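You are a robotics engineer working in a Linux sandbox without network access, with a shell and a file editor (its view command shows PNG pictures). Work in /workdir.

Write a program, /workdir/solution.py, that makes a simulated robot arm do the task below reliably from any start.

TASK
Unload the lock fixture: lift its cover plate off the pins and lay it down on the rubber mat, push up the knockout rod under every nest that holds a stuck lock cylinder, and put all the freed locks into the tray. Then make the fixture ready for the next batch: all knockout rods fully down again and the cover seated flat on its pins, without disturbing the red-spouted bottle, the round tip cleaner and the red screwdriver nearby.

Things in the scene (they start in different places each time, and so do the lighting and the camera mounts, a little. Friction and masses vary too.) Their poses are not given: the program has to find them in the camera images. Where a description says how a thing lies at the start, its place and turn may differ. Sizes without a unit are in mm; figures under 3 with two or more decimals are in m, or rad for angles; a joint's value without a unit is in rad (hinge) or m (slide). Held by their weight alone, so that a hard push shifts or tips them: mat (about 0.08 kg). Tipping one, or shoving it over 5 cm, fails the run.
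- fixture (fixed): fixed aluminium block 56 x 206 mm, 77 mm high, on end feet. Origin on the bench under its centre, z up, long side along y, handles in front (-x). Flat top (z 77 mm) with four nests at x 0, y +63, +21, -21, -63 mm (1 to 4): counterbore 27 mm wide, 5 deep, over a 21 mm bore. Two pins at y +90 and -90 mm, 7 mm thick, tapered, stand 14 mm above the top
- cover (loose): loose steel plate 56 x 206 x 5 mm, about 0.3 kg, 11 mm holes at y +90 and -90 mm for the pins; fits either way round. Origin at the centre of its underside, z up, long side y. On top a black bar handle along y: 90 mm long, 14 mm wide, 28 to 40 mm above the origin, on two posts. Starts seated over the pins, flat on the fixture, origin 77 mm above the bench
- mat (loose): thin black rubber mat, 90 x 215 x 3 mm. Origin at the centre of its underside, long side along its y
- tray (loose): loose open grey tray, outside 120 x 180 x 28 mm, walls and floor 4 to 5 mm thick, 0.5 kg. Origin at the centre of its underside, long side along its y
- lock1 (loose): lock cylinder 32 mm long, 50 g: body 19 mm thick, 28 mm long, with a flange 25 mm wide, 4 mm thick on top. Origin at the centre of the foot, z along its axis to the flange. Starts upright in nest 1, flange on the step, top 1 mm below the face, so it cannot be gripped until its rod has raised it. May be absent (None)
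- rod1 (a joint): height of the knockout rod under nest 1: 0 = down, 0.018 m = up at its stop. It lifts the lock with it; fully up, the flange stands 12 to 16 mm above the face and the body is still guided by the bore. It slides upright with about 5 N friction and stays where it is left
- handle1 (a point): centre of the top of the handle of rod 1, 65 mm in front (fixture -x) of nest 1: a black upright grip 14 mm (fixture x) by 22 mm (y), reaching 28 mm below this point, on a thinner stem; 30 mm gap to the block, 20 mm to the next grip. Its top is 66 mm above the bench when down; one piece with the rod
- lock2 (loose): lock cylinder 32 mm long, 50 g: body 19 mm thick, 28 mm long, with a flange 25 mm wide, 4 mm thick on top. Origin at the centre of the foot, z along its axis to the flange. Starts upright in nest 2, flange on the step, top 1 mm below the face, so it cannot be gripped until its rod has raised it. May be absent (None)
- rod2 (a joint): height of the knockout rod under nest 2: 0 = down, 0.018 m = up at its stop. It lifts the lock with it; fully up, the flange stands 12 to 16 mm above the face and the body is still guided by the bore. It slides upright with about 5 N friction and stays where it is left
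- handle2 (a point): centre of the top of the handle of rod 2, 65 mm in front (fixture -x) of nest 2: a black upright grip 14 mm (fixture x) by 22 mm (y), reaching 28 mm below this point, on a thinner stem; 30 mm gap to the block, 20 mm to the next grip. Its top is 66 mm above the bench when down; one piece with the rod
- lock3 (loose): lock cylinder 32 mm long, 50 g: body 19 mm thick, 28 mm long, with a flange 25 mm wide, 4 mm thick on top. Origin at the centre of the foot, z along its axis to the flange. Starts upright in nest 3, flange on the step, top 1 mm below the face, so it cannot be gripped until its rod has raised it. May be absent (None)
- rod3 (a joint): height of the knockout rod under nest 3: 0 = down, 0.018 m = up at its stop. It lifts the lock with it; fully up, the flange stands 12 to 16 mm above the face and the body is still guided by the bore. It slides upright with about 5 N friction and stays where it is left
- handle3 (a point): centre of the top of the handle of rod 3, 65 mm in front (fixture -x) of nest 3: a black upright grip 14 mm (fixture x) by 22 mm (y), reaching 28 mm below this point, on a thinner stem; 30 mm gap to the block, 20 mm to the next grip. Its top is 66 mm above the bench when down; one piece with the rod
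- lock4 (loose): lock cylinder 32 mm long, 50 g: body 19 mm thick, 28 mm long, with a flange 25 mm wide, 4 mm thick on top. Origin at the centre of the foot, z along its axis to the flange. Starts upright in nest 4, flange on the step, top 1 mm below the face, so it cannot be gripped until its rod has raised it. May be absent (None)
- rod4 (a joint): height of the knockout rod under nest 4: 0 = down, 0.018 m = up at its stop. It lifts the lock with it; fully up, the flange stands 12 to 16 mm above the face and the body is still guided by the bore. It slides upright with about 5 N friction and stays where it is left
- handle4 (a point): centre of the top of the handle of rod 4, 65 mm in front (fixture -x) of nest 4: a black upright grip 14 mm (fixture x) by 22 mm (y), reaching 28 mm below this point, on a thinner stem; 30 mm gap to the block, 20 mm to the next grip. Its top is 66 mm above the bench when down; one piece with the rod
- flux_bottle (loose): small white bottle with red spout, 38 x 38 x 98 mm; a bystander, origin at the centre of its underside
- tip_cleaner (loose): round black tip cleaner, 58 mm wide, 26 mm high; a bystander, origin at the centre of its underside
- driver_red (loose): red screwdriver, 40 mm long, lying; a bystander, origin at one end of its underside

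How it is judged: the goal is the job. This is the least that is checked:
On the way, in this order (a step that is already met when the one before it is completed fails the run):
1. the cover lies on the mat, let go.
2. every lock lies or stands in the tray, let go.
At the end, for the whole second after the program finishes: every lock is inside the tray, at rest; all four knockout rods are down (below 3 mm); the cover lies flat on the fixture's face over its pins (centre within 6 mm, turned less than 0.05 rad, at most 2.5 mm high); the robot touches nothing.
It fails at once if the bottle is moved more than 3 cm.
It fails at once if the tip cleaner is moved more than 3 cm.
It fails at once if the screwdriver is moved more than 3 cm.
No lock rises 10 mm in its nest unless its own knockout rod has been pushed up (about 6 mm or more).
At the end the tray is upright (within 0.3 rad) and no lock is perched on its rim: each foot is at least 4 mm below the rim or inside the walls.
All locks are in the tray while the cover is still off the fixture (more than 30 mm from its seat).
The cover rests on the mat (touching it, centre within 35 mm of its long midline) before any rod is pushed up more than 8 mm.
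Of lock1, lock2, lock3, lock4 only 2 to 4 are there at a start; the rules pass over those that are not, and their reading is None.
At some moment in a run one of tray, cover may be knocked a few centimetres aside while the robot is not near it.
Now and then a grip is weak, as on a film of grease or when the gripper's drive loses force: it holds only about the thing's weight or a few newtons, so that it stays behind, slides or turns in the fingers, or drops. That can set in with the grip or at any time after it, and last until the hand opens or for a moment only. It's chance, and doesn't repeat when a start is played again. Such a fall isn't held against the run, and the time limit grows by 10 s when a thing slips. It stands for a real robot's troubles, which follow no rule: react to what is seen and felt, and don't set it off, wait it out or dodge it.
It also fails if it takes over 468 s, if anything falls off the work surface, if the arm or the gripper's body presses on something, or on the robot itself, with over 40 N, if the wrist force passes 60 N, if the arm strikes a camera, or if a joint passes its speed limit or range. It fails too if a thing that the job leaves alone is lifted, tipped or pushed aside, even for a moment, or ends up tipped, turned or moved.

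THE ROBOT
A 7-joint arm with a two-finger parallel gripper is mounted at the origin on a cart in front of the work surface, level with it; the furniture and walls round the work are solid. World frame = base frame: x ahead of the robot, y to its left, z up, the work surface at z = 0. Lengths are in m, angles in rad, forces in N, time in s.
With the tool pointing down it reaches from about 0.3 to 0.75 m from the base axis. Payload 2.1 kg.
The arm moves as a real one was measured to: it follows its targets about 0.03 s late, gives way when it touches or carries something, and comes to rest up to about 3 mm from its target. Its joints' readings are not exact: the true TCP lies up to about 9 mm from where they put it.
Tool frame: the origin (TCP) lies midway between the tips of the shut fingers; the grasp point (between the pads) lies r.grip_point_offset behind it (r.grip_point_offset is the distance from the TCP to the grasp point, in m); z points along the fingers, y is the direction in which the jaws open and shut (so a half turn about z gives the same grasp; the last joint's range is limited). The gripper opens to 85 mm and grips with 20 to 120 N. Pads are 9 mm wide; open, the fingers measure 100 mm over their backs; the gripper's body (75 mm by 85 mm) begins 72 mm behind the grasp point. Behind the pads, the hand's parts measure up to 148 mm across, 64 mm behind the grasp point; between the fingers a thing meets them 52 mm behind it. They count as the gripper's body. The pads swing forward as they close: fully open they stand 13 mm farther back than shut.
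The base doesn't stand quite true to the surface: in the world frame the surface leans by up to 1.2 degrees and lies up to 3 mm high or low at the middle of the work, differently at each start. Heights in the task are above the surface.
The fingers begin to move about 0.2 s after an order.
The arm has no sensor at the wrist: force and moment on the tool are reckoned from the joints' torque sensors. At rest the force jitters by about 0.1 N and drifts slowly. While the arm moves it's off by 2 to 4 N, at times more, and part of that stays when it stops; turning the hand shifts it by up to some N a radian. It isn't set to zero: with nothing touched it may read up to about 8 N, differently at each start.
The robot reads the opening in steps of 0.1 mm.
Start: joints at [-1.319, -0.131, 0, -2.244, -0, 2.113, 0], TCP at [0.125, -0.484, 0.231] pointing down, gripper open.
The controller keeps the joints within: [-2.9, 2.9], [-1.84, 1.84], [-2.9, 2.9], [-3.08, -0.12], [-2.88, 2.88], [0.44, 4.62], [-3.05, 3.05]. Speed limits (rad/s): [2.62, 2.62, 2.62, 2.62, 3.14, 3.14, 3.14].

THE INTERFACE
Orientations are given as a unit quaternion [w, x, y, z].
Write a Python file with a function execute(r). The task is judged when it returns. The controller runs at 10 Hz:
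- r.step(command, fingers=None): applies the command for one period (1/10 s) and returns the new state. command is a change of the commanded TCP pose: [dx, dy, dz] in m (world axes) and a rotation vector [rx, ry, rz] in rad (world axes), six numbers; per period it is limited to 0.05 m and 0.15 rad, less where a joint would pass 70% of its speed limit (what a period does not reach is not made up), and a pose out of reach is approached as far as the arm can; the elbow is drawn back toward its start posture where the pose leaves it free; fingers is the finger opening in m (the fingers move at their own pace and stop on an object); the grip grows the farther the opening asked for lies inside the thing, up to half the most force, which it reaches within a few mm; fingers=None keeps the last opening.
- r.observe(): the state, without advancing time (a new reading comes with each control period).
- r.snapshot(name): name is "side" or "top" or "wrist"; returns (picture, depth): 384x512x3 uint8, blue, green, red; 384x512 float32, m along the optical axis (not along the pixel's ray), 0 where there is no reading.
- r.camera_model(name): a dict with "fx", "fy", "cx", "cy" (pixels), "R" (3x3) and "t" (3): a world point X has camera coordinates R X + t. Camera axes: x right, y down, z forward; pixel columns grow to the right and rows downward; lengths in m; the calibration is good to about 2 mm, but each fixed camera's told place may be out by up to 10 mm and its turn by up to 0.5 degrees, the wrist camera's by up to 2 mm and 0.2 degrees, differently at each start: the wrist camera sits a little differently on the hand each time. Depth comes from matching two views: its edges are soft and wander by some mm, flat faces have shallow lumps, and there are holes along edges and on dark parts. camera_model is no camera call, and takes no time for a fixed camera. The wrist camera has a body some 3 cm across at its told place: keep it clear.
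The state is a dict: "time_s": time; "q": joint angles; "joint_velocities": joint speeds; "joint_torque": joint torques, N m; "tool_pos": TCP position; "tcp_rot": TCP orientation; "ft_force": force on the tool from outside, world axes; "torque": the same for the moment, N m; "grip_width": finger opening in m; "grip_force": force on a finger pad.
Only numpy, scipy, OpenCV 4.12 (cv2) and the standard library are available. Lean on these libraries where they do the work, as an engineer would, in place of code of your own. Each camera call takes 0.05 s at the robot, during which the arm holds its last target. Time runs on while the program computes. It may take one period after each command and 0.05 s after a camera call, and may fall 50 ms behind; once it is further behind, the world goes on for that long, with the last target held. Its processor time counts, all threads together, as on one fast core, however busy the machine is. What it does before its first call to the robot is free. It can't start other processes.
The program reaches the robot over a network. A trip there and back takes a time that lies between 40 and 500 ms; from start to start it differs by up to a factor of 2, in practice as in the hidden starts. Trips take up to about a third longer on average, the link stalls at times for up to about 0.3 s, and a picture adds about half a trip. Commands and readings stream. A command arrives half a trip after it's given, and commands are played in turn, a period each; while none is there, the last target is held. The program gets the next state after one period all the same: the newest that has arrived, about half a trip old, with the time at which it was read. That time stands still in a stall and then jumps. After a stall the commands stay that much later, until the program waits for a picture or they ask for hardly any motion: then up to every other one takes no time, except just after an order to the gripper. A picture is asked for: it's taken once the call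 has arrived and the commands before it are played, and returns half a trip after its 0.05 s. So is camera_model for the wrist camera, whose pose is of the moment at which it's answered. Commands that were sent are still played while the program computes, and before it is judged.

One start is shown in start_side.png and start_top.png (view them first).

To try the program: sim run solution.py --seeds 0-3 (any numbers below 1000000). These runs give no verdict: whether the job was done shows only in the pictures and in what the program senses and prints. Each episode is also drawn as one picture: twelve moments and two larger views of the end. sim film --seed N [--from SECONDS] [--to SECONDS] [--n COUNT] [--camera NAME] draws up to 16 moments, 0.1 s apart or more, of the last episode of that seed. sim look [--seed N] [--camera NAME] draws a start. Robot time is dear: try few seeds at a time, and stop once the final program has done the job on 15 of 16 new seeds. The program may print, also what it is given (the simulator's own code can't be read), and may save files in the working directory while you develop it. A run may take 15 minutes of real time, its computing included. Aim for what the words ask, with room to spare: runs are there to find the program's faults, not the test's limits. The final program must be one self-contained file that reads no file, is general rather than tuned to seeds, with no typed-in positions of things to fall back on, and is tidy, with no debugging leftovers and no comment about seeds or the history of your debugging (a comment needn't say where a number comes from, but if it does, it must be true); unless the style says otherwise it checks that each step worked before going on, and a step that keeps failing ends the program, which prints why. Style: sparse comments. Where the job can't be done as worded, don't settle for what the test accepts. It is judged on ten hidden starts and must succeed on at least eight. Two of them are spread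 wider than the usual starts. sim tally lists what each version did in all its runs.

View /workdir/start_side.png

View /workdir/start_top.png

```bash
cd /workdir; ls -la; sim --help; sim run --help; sim look --help; sim film --help; nproc; python3 -V; python3 -c "import matplotlib"
```

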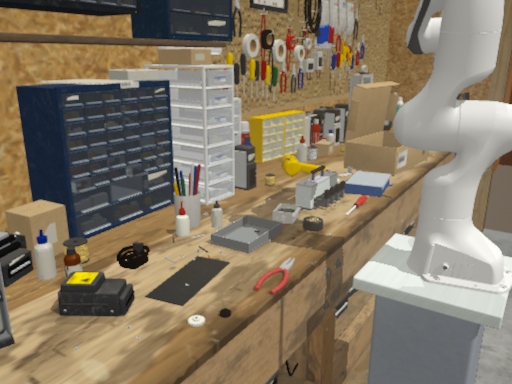

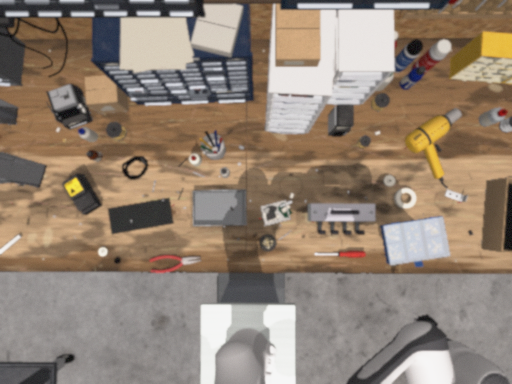

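```text
total 580
drwxr-xr-x  3 agent agent   4096 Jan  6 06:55 .
drwxr-xr-x 23 root  root    4096 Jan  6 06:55 ..
drwxr-xr-x  2 agent agent   4096 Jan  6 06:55 pics
-rw-r--r--  1 agent agent 279333 Jan  1  1970 start_side.png
-rw-r--r--  1 agent agent 296750 Jan  1  1970 start_top.png
usage: sim [-h] {run,look,film,tally} ...

positional arguments:
  {run,look,film,tally}

options:
  -h, --help            show this help message and exit
usage: sim run [-h] [--seeds SEEDS] [--film] program

positional arguments:
  program

options:
  -h, --help     show this help message and exit
  --seeds SEEDS
  --film
usage: sim look [-h] [--seed SEED] [--camera CAMERA]

options:
  -h, --help       show this help message and exit
  --seed SEED
  --camera CAMERA
usage: sim film [-h] [--seed SEED] [--from START] [--to STOP] [--n N]
                [--camera CAMERA]

options:
  -h, --help       show this help message and exit
  --seed SEED
  --from START
  --to STOP
  --n N
  --camera CAMERA
4
Python 3.13.15
Traceback (most recent call last):
  File "<string>", line 1, in <module>
    import matplotlib
ModuleNotFoundError: No module named 'matplotlib'
```

```bash
cd /workdir; for s in 0 1 2 3 4 5 6 7; do sim look --seed $s --camera top; done; sim look --seed 0 --camera wrist; ls pics; sim tally
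```

```text
picture: /workdir/pics/look_1.png
picture: /workdir/pics/look_2.png
picture: /workdir/pics/look_3.png
picture: /workdir/pics/look_4.png
picture: /workdir/pics/look_5.png
picture: /workdir/pics/look_6.png
picture: /workdir/pics/look_7.png
picture: /workdir/pics/look_8.png
picture: /workdir/pics/look_9.png
look_1.png
look_2.png
look_3.png
look_4.png
look_5.png
look_6.png
look_7.png
look_8.png
look_9.png
no runs yet
```

```bash
cd /workdir; python3 -c "
import cv2,numpy as np
I=[cv2.imread(f'pics/look_{i}.png') for i in range(1,10)]
print([i.shape for i in I])
C=[cv2.resize(i[110:300,40:480],None,fx=2,fy=2,interpolation=cv2.INTER_CUBIC) for i in I[:8]]
cv2.imwrite('m.png',np.vstack([np.hstack(C[i:i+2]) for i in range(0,8,2)]))"
```

View /workdir/m.png

View /workdir/pics/look_9.png

```text
[(384, 512, 3), (384, 512, 3), (384, 512, 3), (384, 512, 3), (384, 512, 3), (384, 512, 3), (384, 512, 3), (384, 512, 3), (384, 512, 3)]
```

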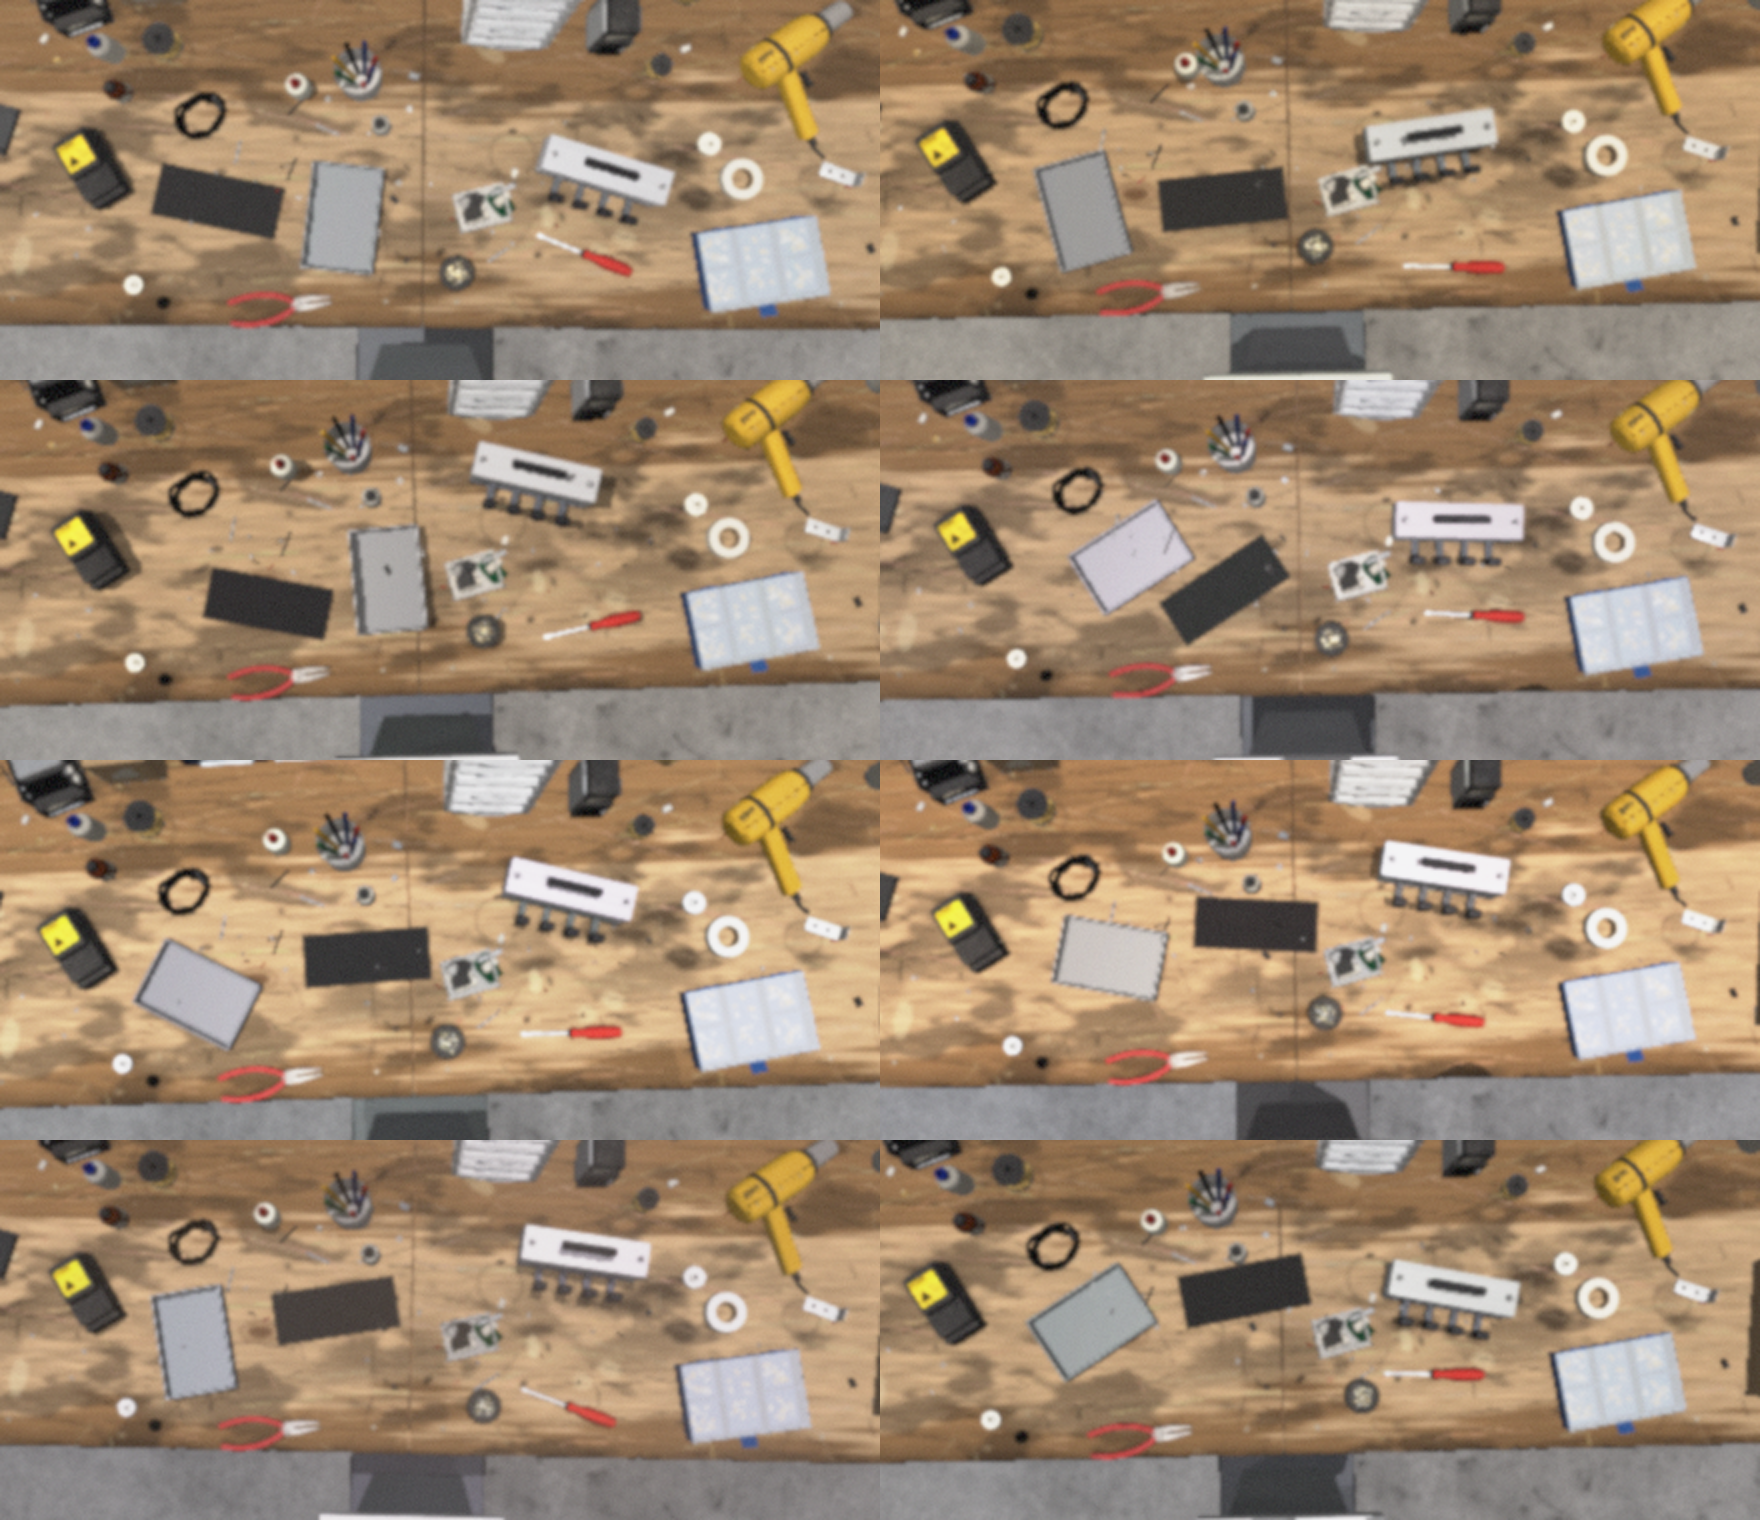

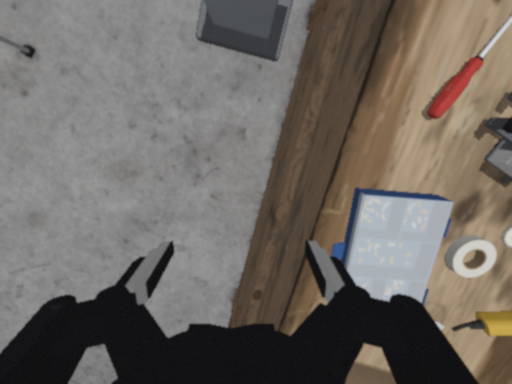

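```bash
cd /workdir; mkdir -p d; cat > probe.py <<'E'
import numpy as np, pickle, time
def execute(r):
    s=r.observe(); print(s, r.grip_point_offset, [a for a in dir(r) if not a.startswith('_')])
    o={}
    for n in ('top','side','wrist'):
        o[n]=(r.snapshot(n),r.camera_model(n)); print(n,o[n][1],r.observe()['time_s'])
    o['s']=s
    pickle.dump(o,open('d/p0.pkl','wb'))
E
sim run probe.py --seeds 0; ls d pics
```

```text
seed 0: ran (3.26 s)
  peaks (forces smoothed over 0.04 s; joint_speed as a share of its limit): {'wrist_N': 0.05, 'joint_speed': 0.0}
  printed:
    {'time_s': 0.0, 'q': array([-1.31900419e+00, -1.31884407e-01,  1.85348005e-05, -2.24575657e+00,
           -2.67230043e-05,  2.11196999e+00,  7.55917425e-06]), 'joint_velocities': array([-0.00092113, -0.00023   , -0.00069932,  0.00062235,  0.00023902,
            0.00139165,  0.00018695]), 'joint_torque': array([-1.06796376e+00, -2.78984824e+01, -1.14557829e+00,  2.57581491e+01,
            4.75455043e-01,  3.32543879e+00,  1.39132053e-02]), 'tool_pos': array([ 0.12433549, -0.48330897,  0.23070173]), 'tcp_rot': array([-5.72734560e-04,  7.90304586e-01, -6.12713438e-01, -7.59408376e-04]), 'ft_force': array([ 1.47368251,  1.62807543, -2.65020033]), 'torque': array([ 0.27602003, -0.12686754,  0.07405767]), 'grip_force': 0.0, 'grip_width': 0.085442} 0.0187 ['IKError', 'camera_model', 'grip_point_offset', 'observe', 'snapshot', 'step']
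    top {'fx': 406.3774061147307, 'fy': 406.3774061147307, 'cx': 251.42237902712685, 'cy': 192.49708331595937, 'R': array([[-1.61020429e-04, -9.99951276e-01, -9.87009366e-03],
           [-9.98082616e-01,  7.71619350e-04, -6.18910097e-02],
           [ 6.18956101e-02,  9.84120318e-03, -9.98034110e-01]]), 't': array([0.00793574, 0.53386968, 1.36107421])} 0.3667
    side {'fx': 454.2766508076967, 'fy': 454.2766508076967, 'cx': 251.07351703532598, 'cy': 193.9709560581759, 'R': array([[-0.84808472, -0.52952364, -0.01889489],
           [-0.1428029 ,  0.26276279, -0.95423427],
           [ 0.51025448, -0.80657326, -0.29846262]]), 't': array([0.42219497, 0.14423866, 1.07933508])} 0.95
    wrist {'fx': 268.9409822659782, 'fy': 268.9409822659782, 'cx': 249.9008994633778, 'cy': 192.98428550318374, 'R': array([[ 9.68367479e-01,  2.49528152e-01, -3.56767706e-04],
           [ 2.38953330e-01, -9.26915046e-01,  2.89361026e-01],
           [ 7.18730289e-02, -2.80293058e-01, -9.57219969e-01]]), 't': array([-0.00694219, -0.51488052,  0.26516407])} 1.7917
1 run
d:
p0.pkl

pics:
look_1.png
look_2.png
look_3.png
look_4.png
look_5.png
look_6.png
look_7.png
look_8.png
look_9.png
```

```bash
cd /workdir; cat > v.py <<'E'
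import pickle,numpy as np,cv2
from scipy.spatial.transform import Rotation as Ro
np.set_printoptions(precision=4,suppress=True)
def cloud(d,c):
    v,u=np.indices(d.shape)
    P=np.dstack([(u-c['cx'])/c['fx']*d,(v-c['cy'])/c['fy']*d,d])
    return (P-c['t'])@c['R']
def hm(d,c,lo=-.02,hi=.13):
    z=cloud(d,c)[...,2]
    h=cv2.applyColorMap(np.uint8(np.clip((z-lo)/(hi-lo),0,1)*255),cv2.COLORMAP_TURBO);h[d==0]=0
    return h
if __name__=='__main__':
    o=pickle.load(open('d/p0.pkl','rb'))
    rows=[]
    for n in ('top','side','wrist'):
        (im,d),c=o[n]; print(n,-c['R'].T@c['t'])
        rows.append(np.hstack([im,hm(d,c)]))
    cv2.imwrite('m.png',cv2.resize(np.vstack(rows),None,fx=1.6,fy=1.6))
    s=o['s'];Rt=Ro.from_quat(s['tcp_rot'],scalar_first=True).as_matrix()
    print(Rt); print(Rt.T@(-c['R'].T@c['t']-s['tool_pos'])); print(Rt.T@c['R'].T)
    (im,d),c=o['top'];P=cloud(d,c)
    for u,v in [(300,60),(300,115),(180,60),(215,145),(340,115),(430,135),(194,158),(225,172),(275,212),(415,240),(250,270),(80,190),(500,220)]: print(u,v,P[v,u])
E
python3 v.py
```

View /workdir/m.png

```text
top [ 0.4486 -0.0059  1.3915]
side [-0.1721  1.0562  0.4678]
wrist [ 0.1107 -0.4012  0.4028]
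[[ 0.2492 -0.9685 -0.0005]
 [-0.9685 -0.2492  0.0018]
 [-0.0019  0.     -1.    ]]
[-0.0833 -0.0072 -0.1719]
[[-0.0004  0.9567  0.2912]
 [-1.     -0.0005  0.0002]
 [ 0.0003 -0.2912  0.9567]]
300 60 [ 0.8072 -0.1077  0.4849]
300 115 [ 0.733  -0.1297  0.2782]
180 60 [0.8357 0.1793 0.4161]
215 145 [0.6943 0.1309 0.0293]
340 115 [ 0.7711 -0.2722  0.1277]
430 135 [ 0.7187 -0.5775  0.0697]
194 158 [0.6513 0.203  0.0209]
225 172 [0.6025 0.0967 0.0286]
275 212 [ 0.4674 -0.0707  0.0434]
415 240 [ 0.375  -0.5331  0.0362]
250 270 [ 0.2715  0.0127 -0.0011]
80 190 [0.5385 0.5639 0.08  ]
500 220 [ 0.4411 -0.7946  0.07  ]
```

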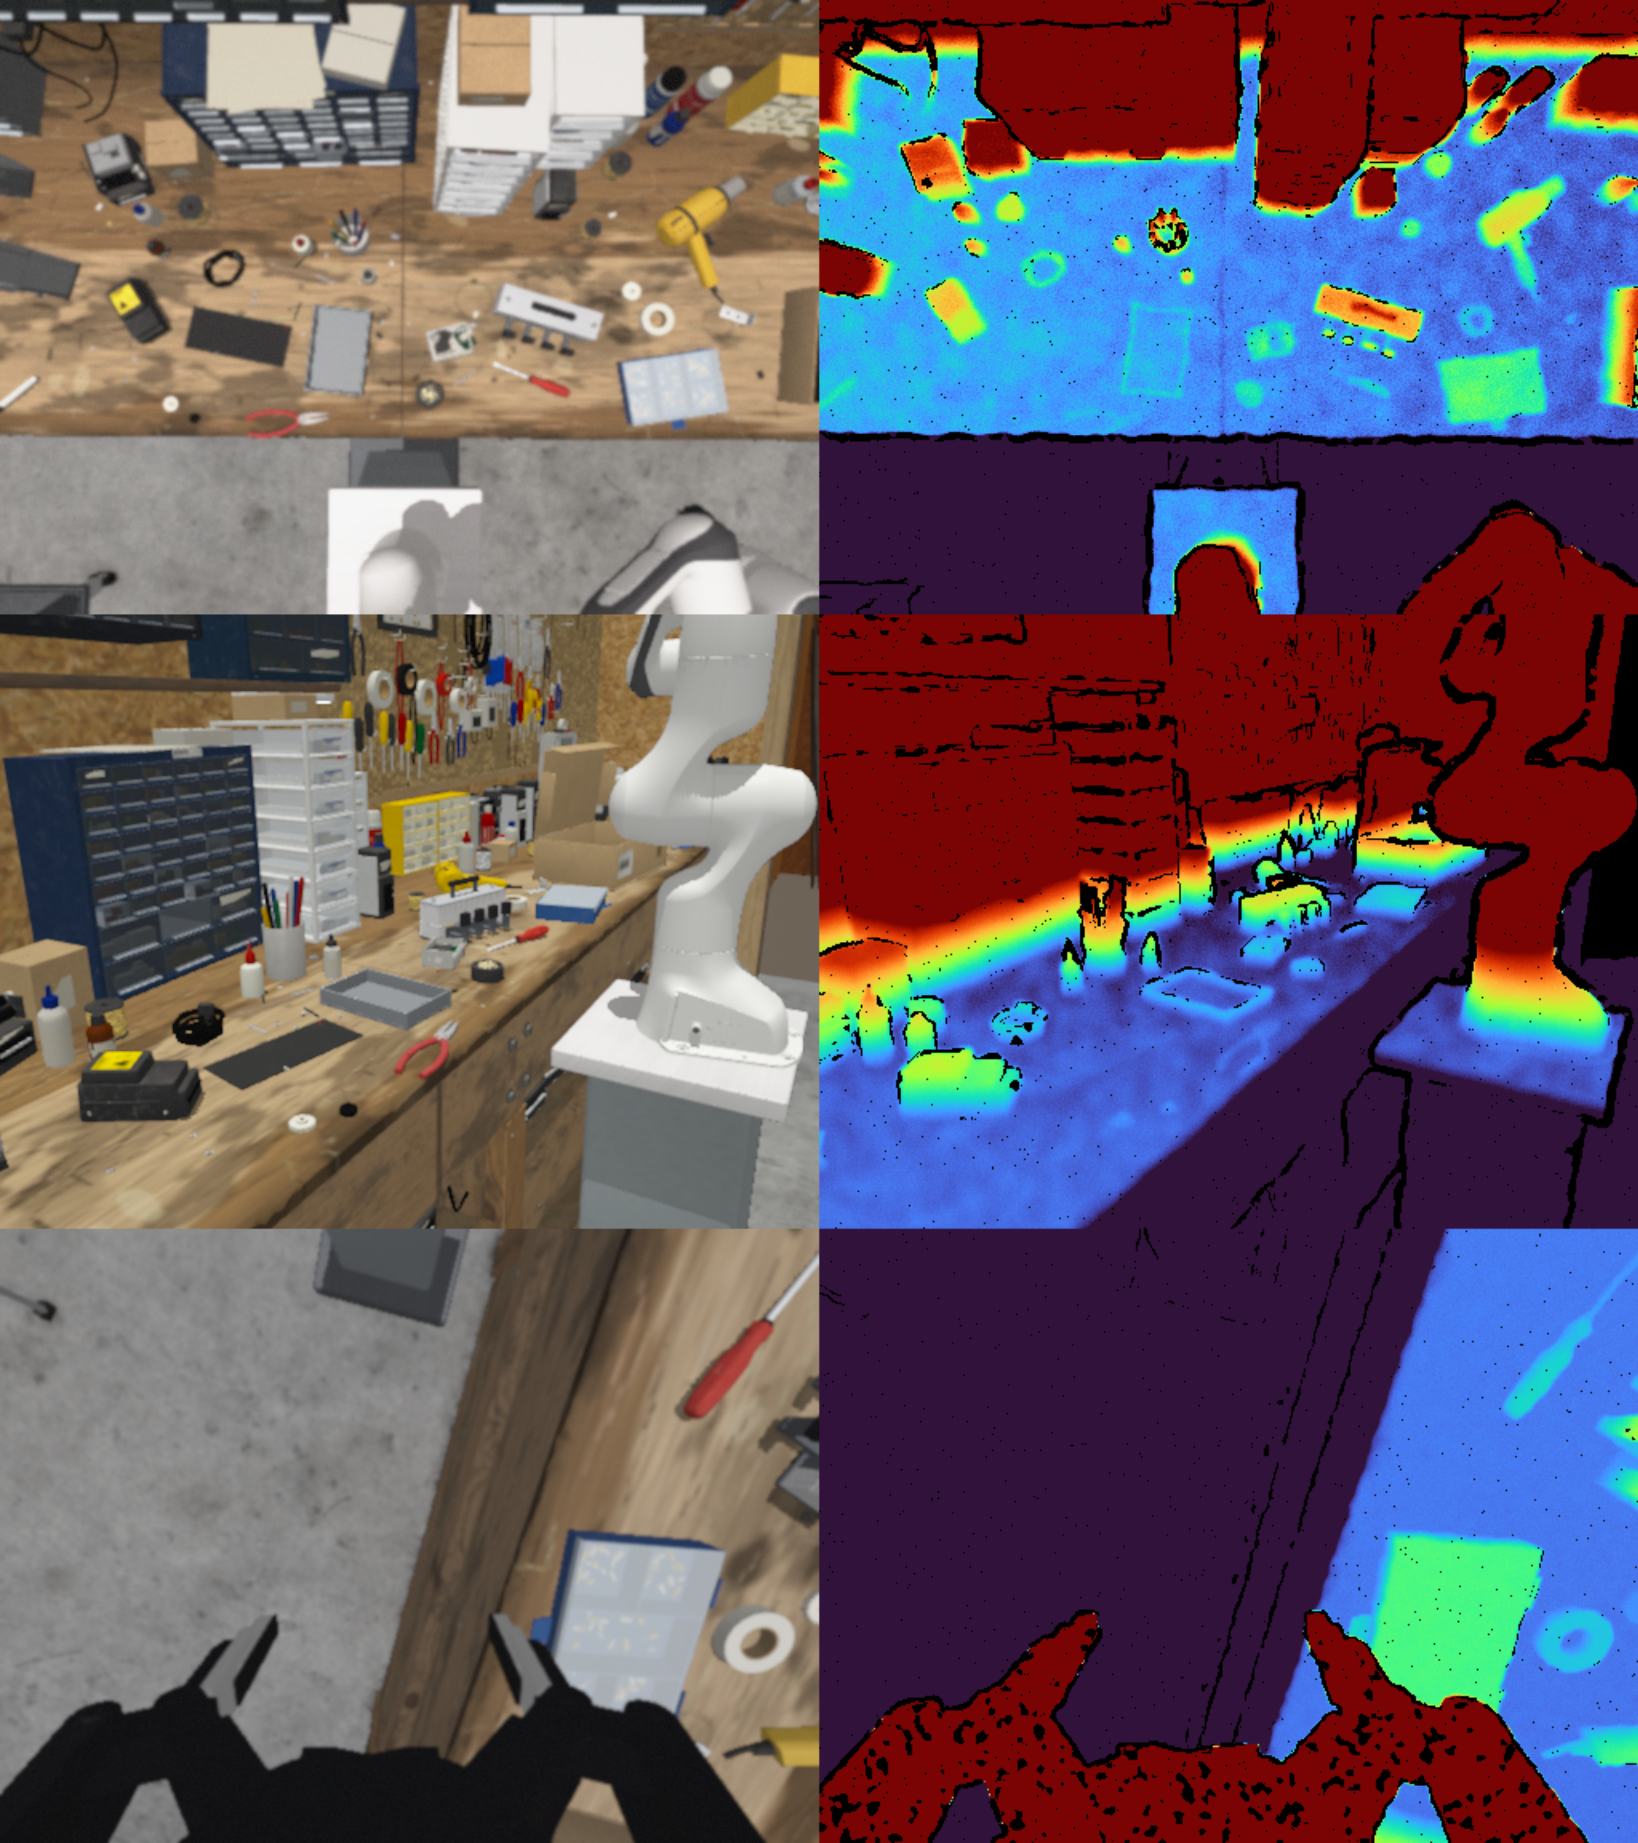

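```bash
cd /workdir; cat > base0.py <<'E'
import numpy as np, cv2, pickle
from scipy.spatial.transform import Rotation as Rot
np.set_printoptions(precision=4,suppress=True,linewidth=150)
def down(yaw):
    c,s=np.cos(yaw),np.sin(yaw); return np.array([[c,s,0],[s,-c,0],[0,0,-1.]])
def rot_of(s): return Rot.from_quat(np.roll(s['tcp_rot'],-1)).as_matrix()
class Arm:
    def __init__(a,r):
        a.r=r; a.s=r.observe(); a.p=a.s['tool_pos'].copy(); a.R=rot_of(a.s); a.log=[]
    def step(a,c=np.zeros(6),f=None):
        a.s=a.r.step(c,f); a.log.append((a.p.copy(),a.s)); return a.s
    def move(a,p,R=None,v=.25,w=.8):
        R=a.R if R is None else R
        d=np.r_[np.array(p)-a.p,Rot.from_matrix(R@a.R.T).as_rotvec()]
        L=np.linalg.norm(d[:3]);A=np.linalg.norm(d[3:])
        n=int(np.ceil(10*max(1.57*L/v,1.57*A/w,np.sqrt(5*L/.8),.1)))
        for k in np.diff(.5-.5*np.cos(np.linspace(0,np.pi,n+1))):
            a.p=a.p+d[:3]*k; a.step(d*k)
        a.R=R
    def sync(a,n=2):
        for _ in range(n): a.step()
        a.r.camera_model('wrist'); a.s=a.r.observe(); return a.s
    def rep(a,t=''):
        s=a.sync(); print(t,round(s['time_s'],2),'err',1e3*(s['tool_pos']-a.p),np.degrees(Rot.from_matrix(rot_of(s)@a.R.T).as_rotvec()).round(2),'F',s['ft_force'].round(1),s['grip_width'],round(s['grip_force'],1))
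    def grip(a,w,n=10):
        a.step(f=w)
        for _ in range(n): a.step()
    def snap(a,name,cam='wrist'):
        a.sync(); x=(a.r.snapshot(cam),a.r.camera_model(cam),a.r.observe()); pickle.dump(x,open(f'd/{name}.pkl','wb')); return x
E
python3 - <<'E'
from v import *
o=pickle.load(open('d/p0.pkl','rb'));(im,d),c=o['top'];P=cloud(d,c)
m=(P[...,0]>.42)&(P[...,0]<.62)&(P[...,1]<-.15)&(P[...,1]>-.5)&(P[...,2]>.07)&(P[...,2]<.1)
print(cv2.minAreaRect(P[m][:,:2].astype('f4')*1000), np.median(P[m][:,2]))
print(P[210,149],P[219,212])
E
```

```text
((521.9969482421875, -290.048828125), (208.33900451660156, 59.307003021240234), 71.98542785644531) 0.08520491715445365
[0.4747 0.3554 0.0144] [0.4442 0.141  0.0165]
```

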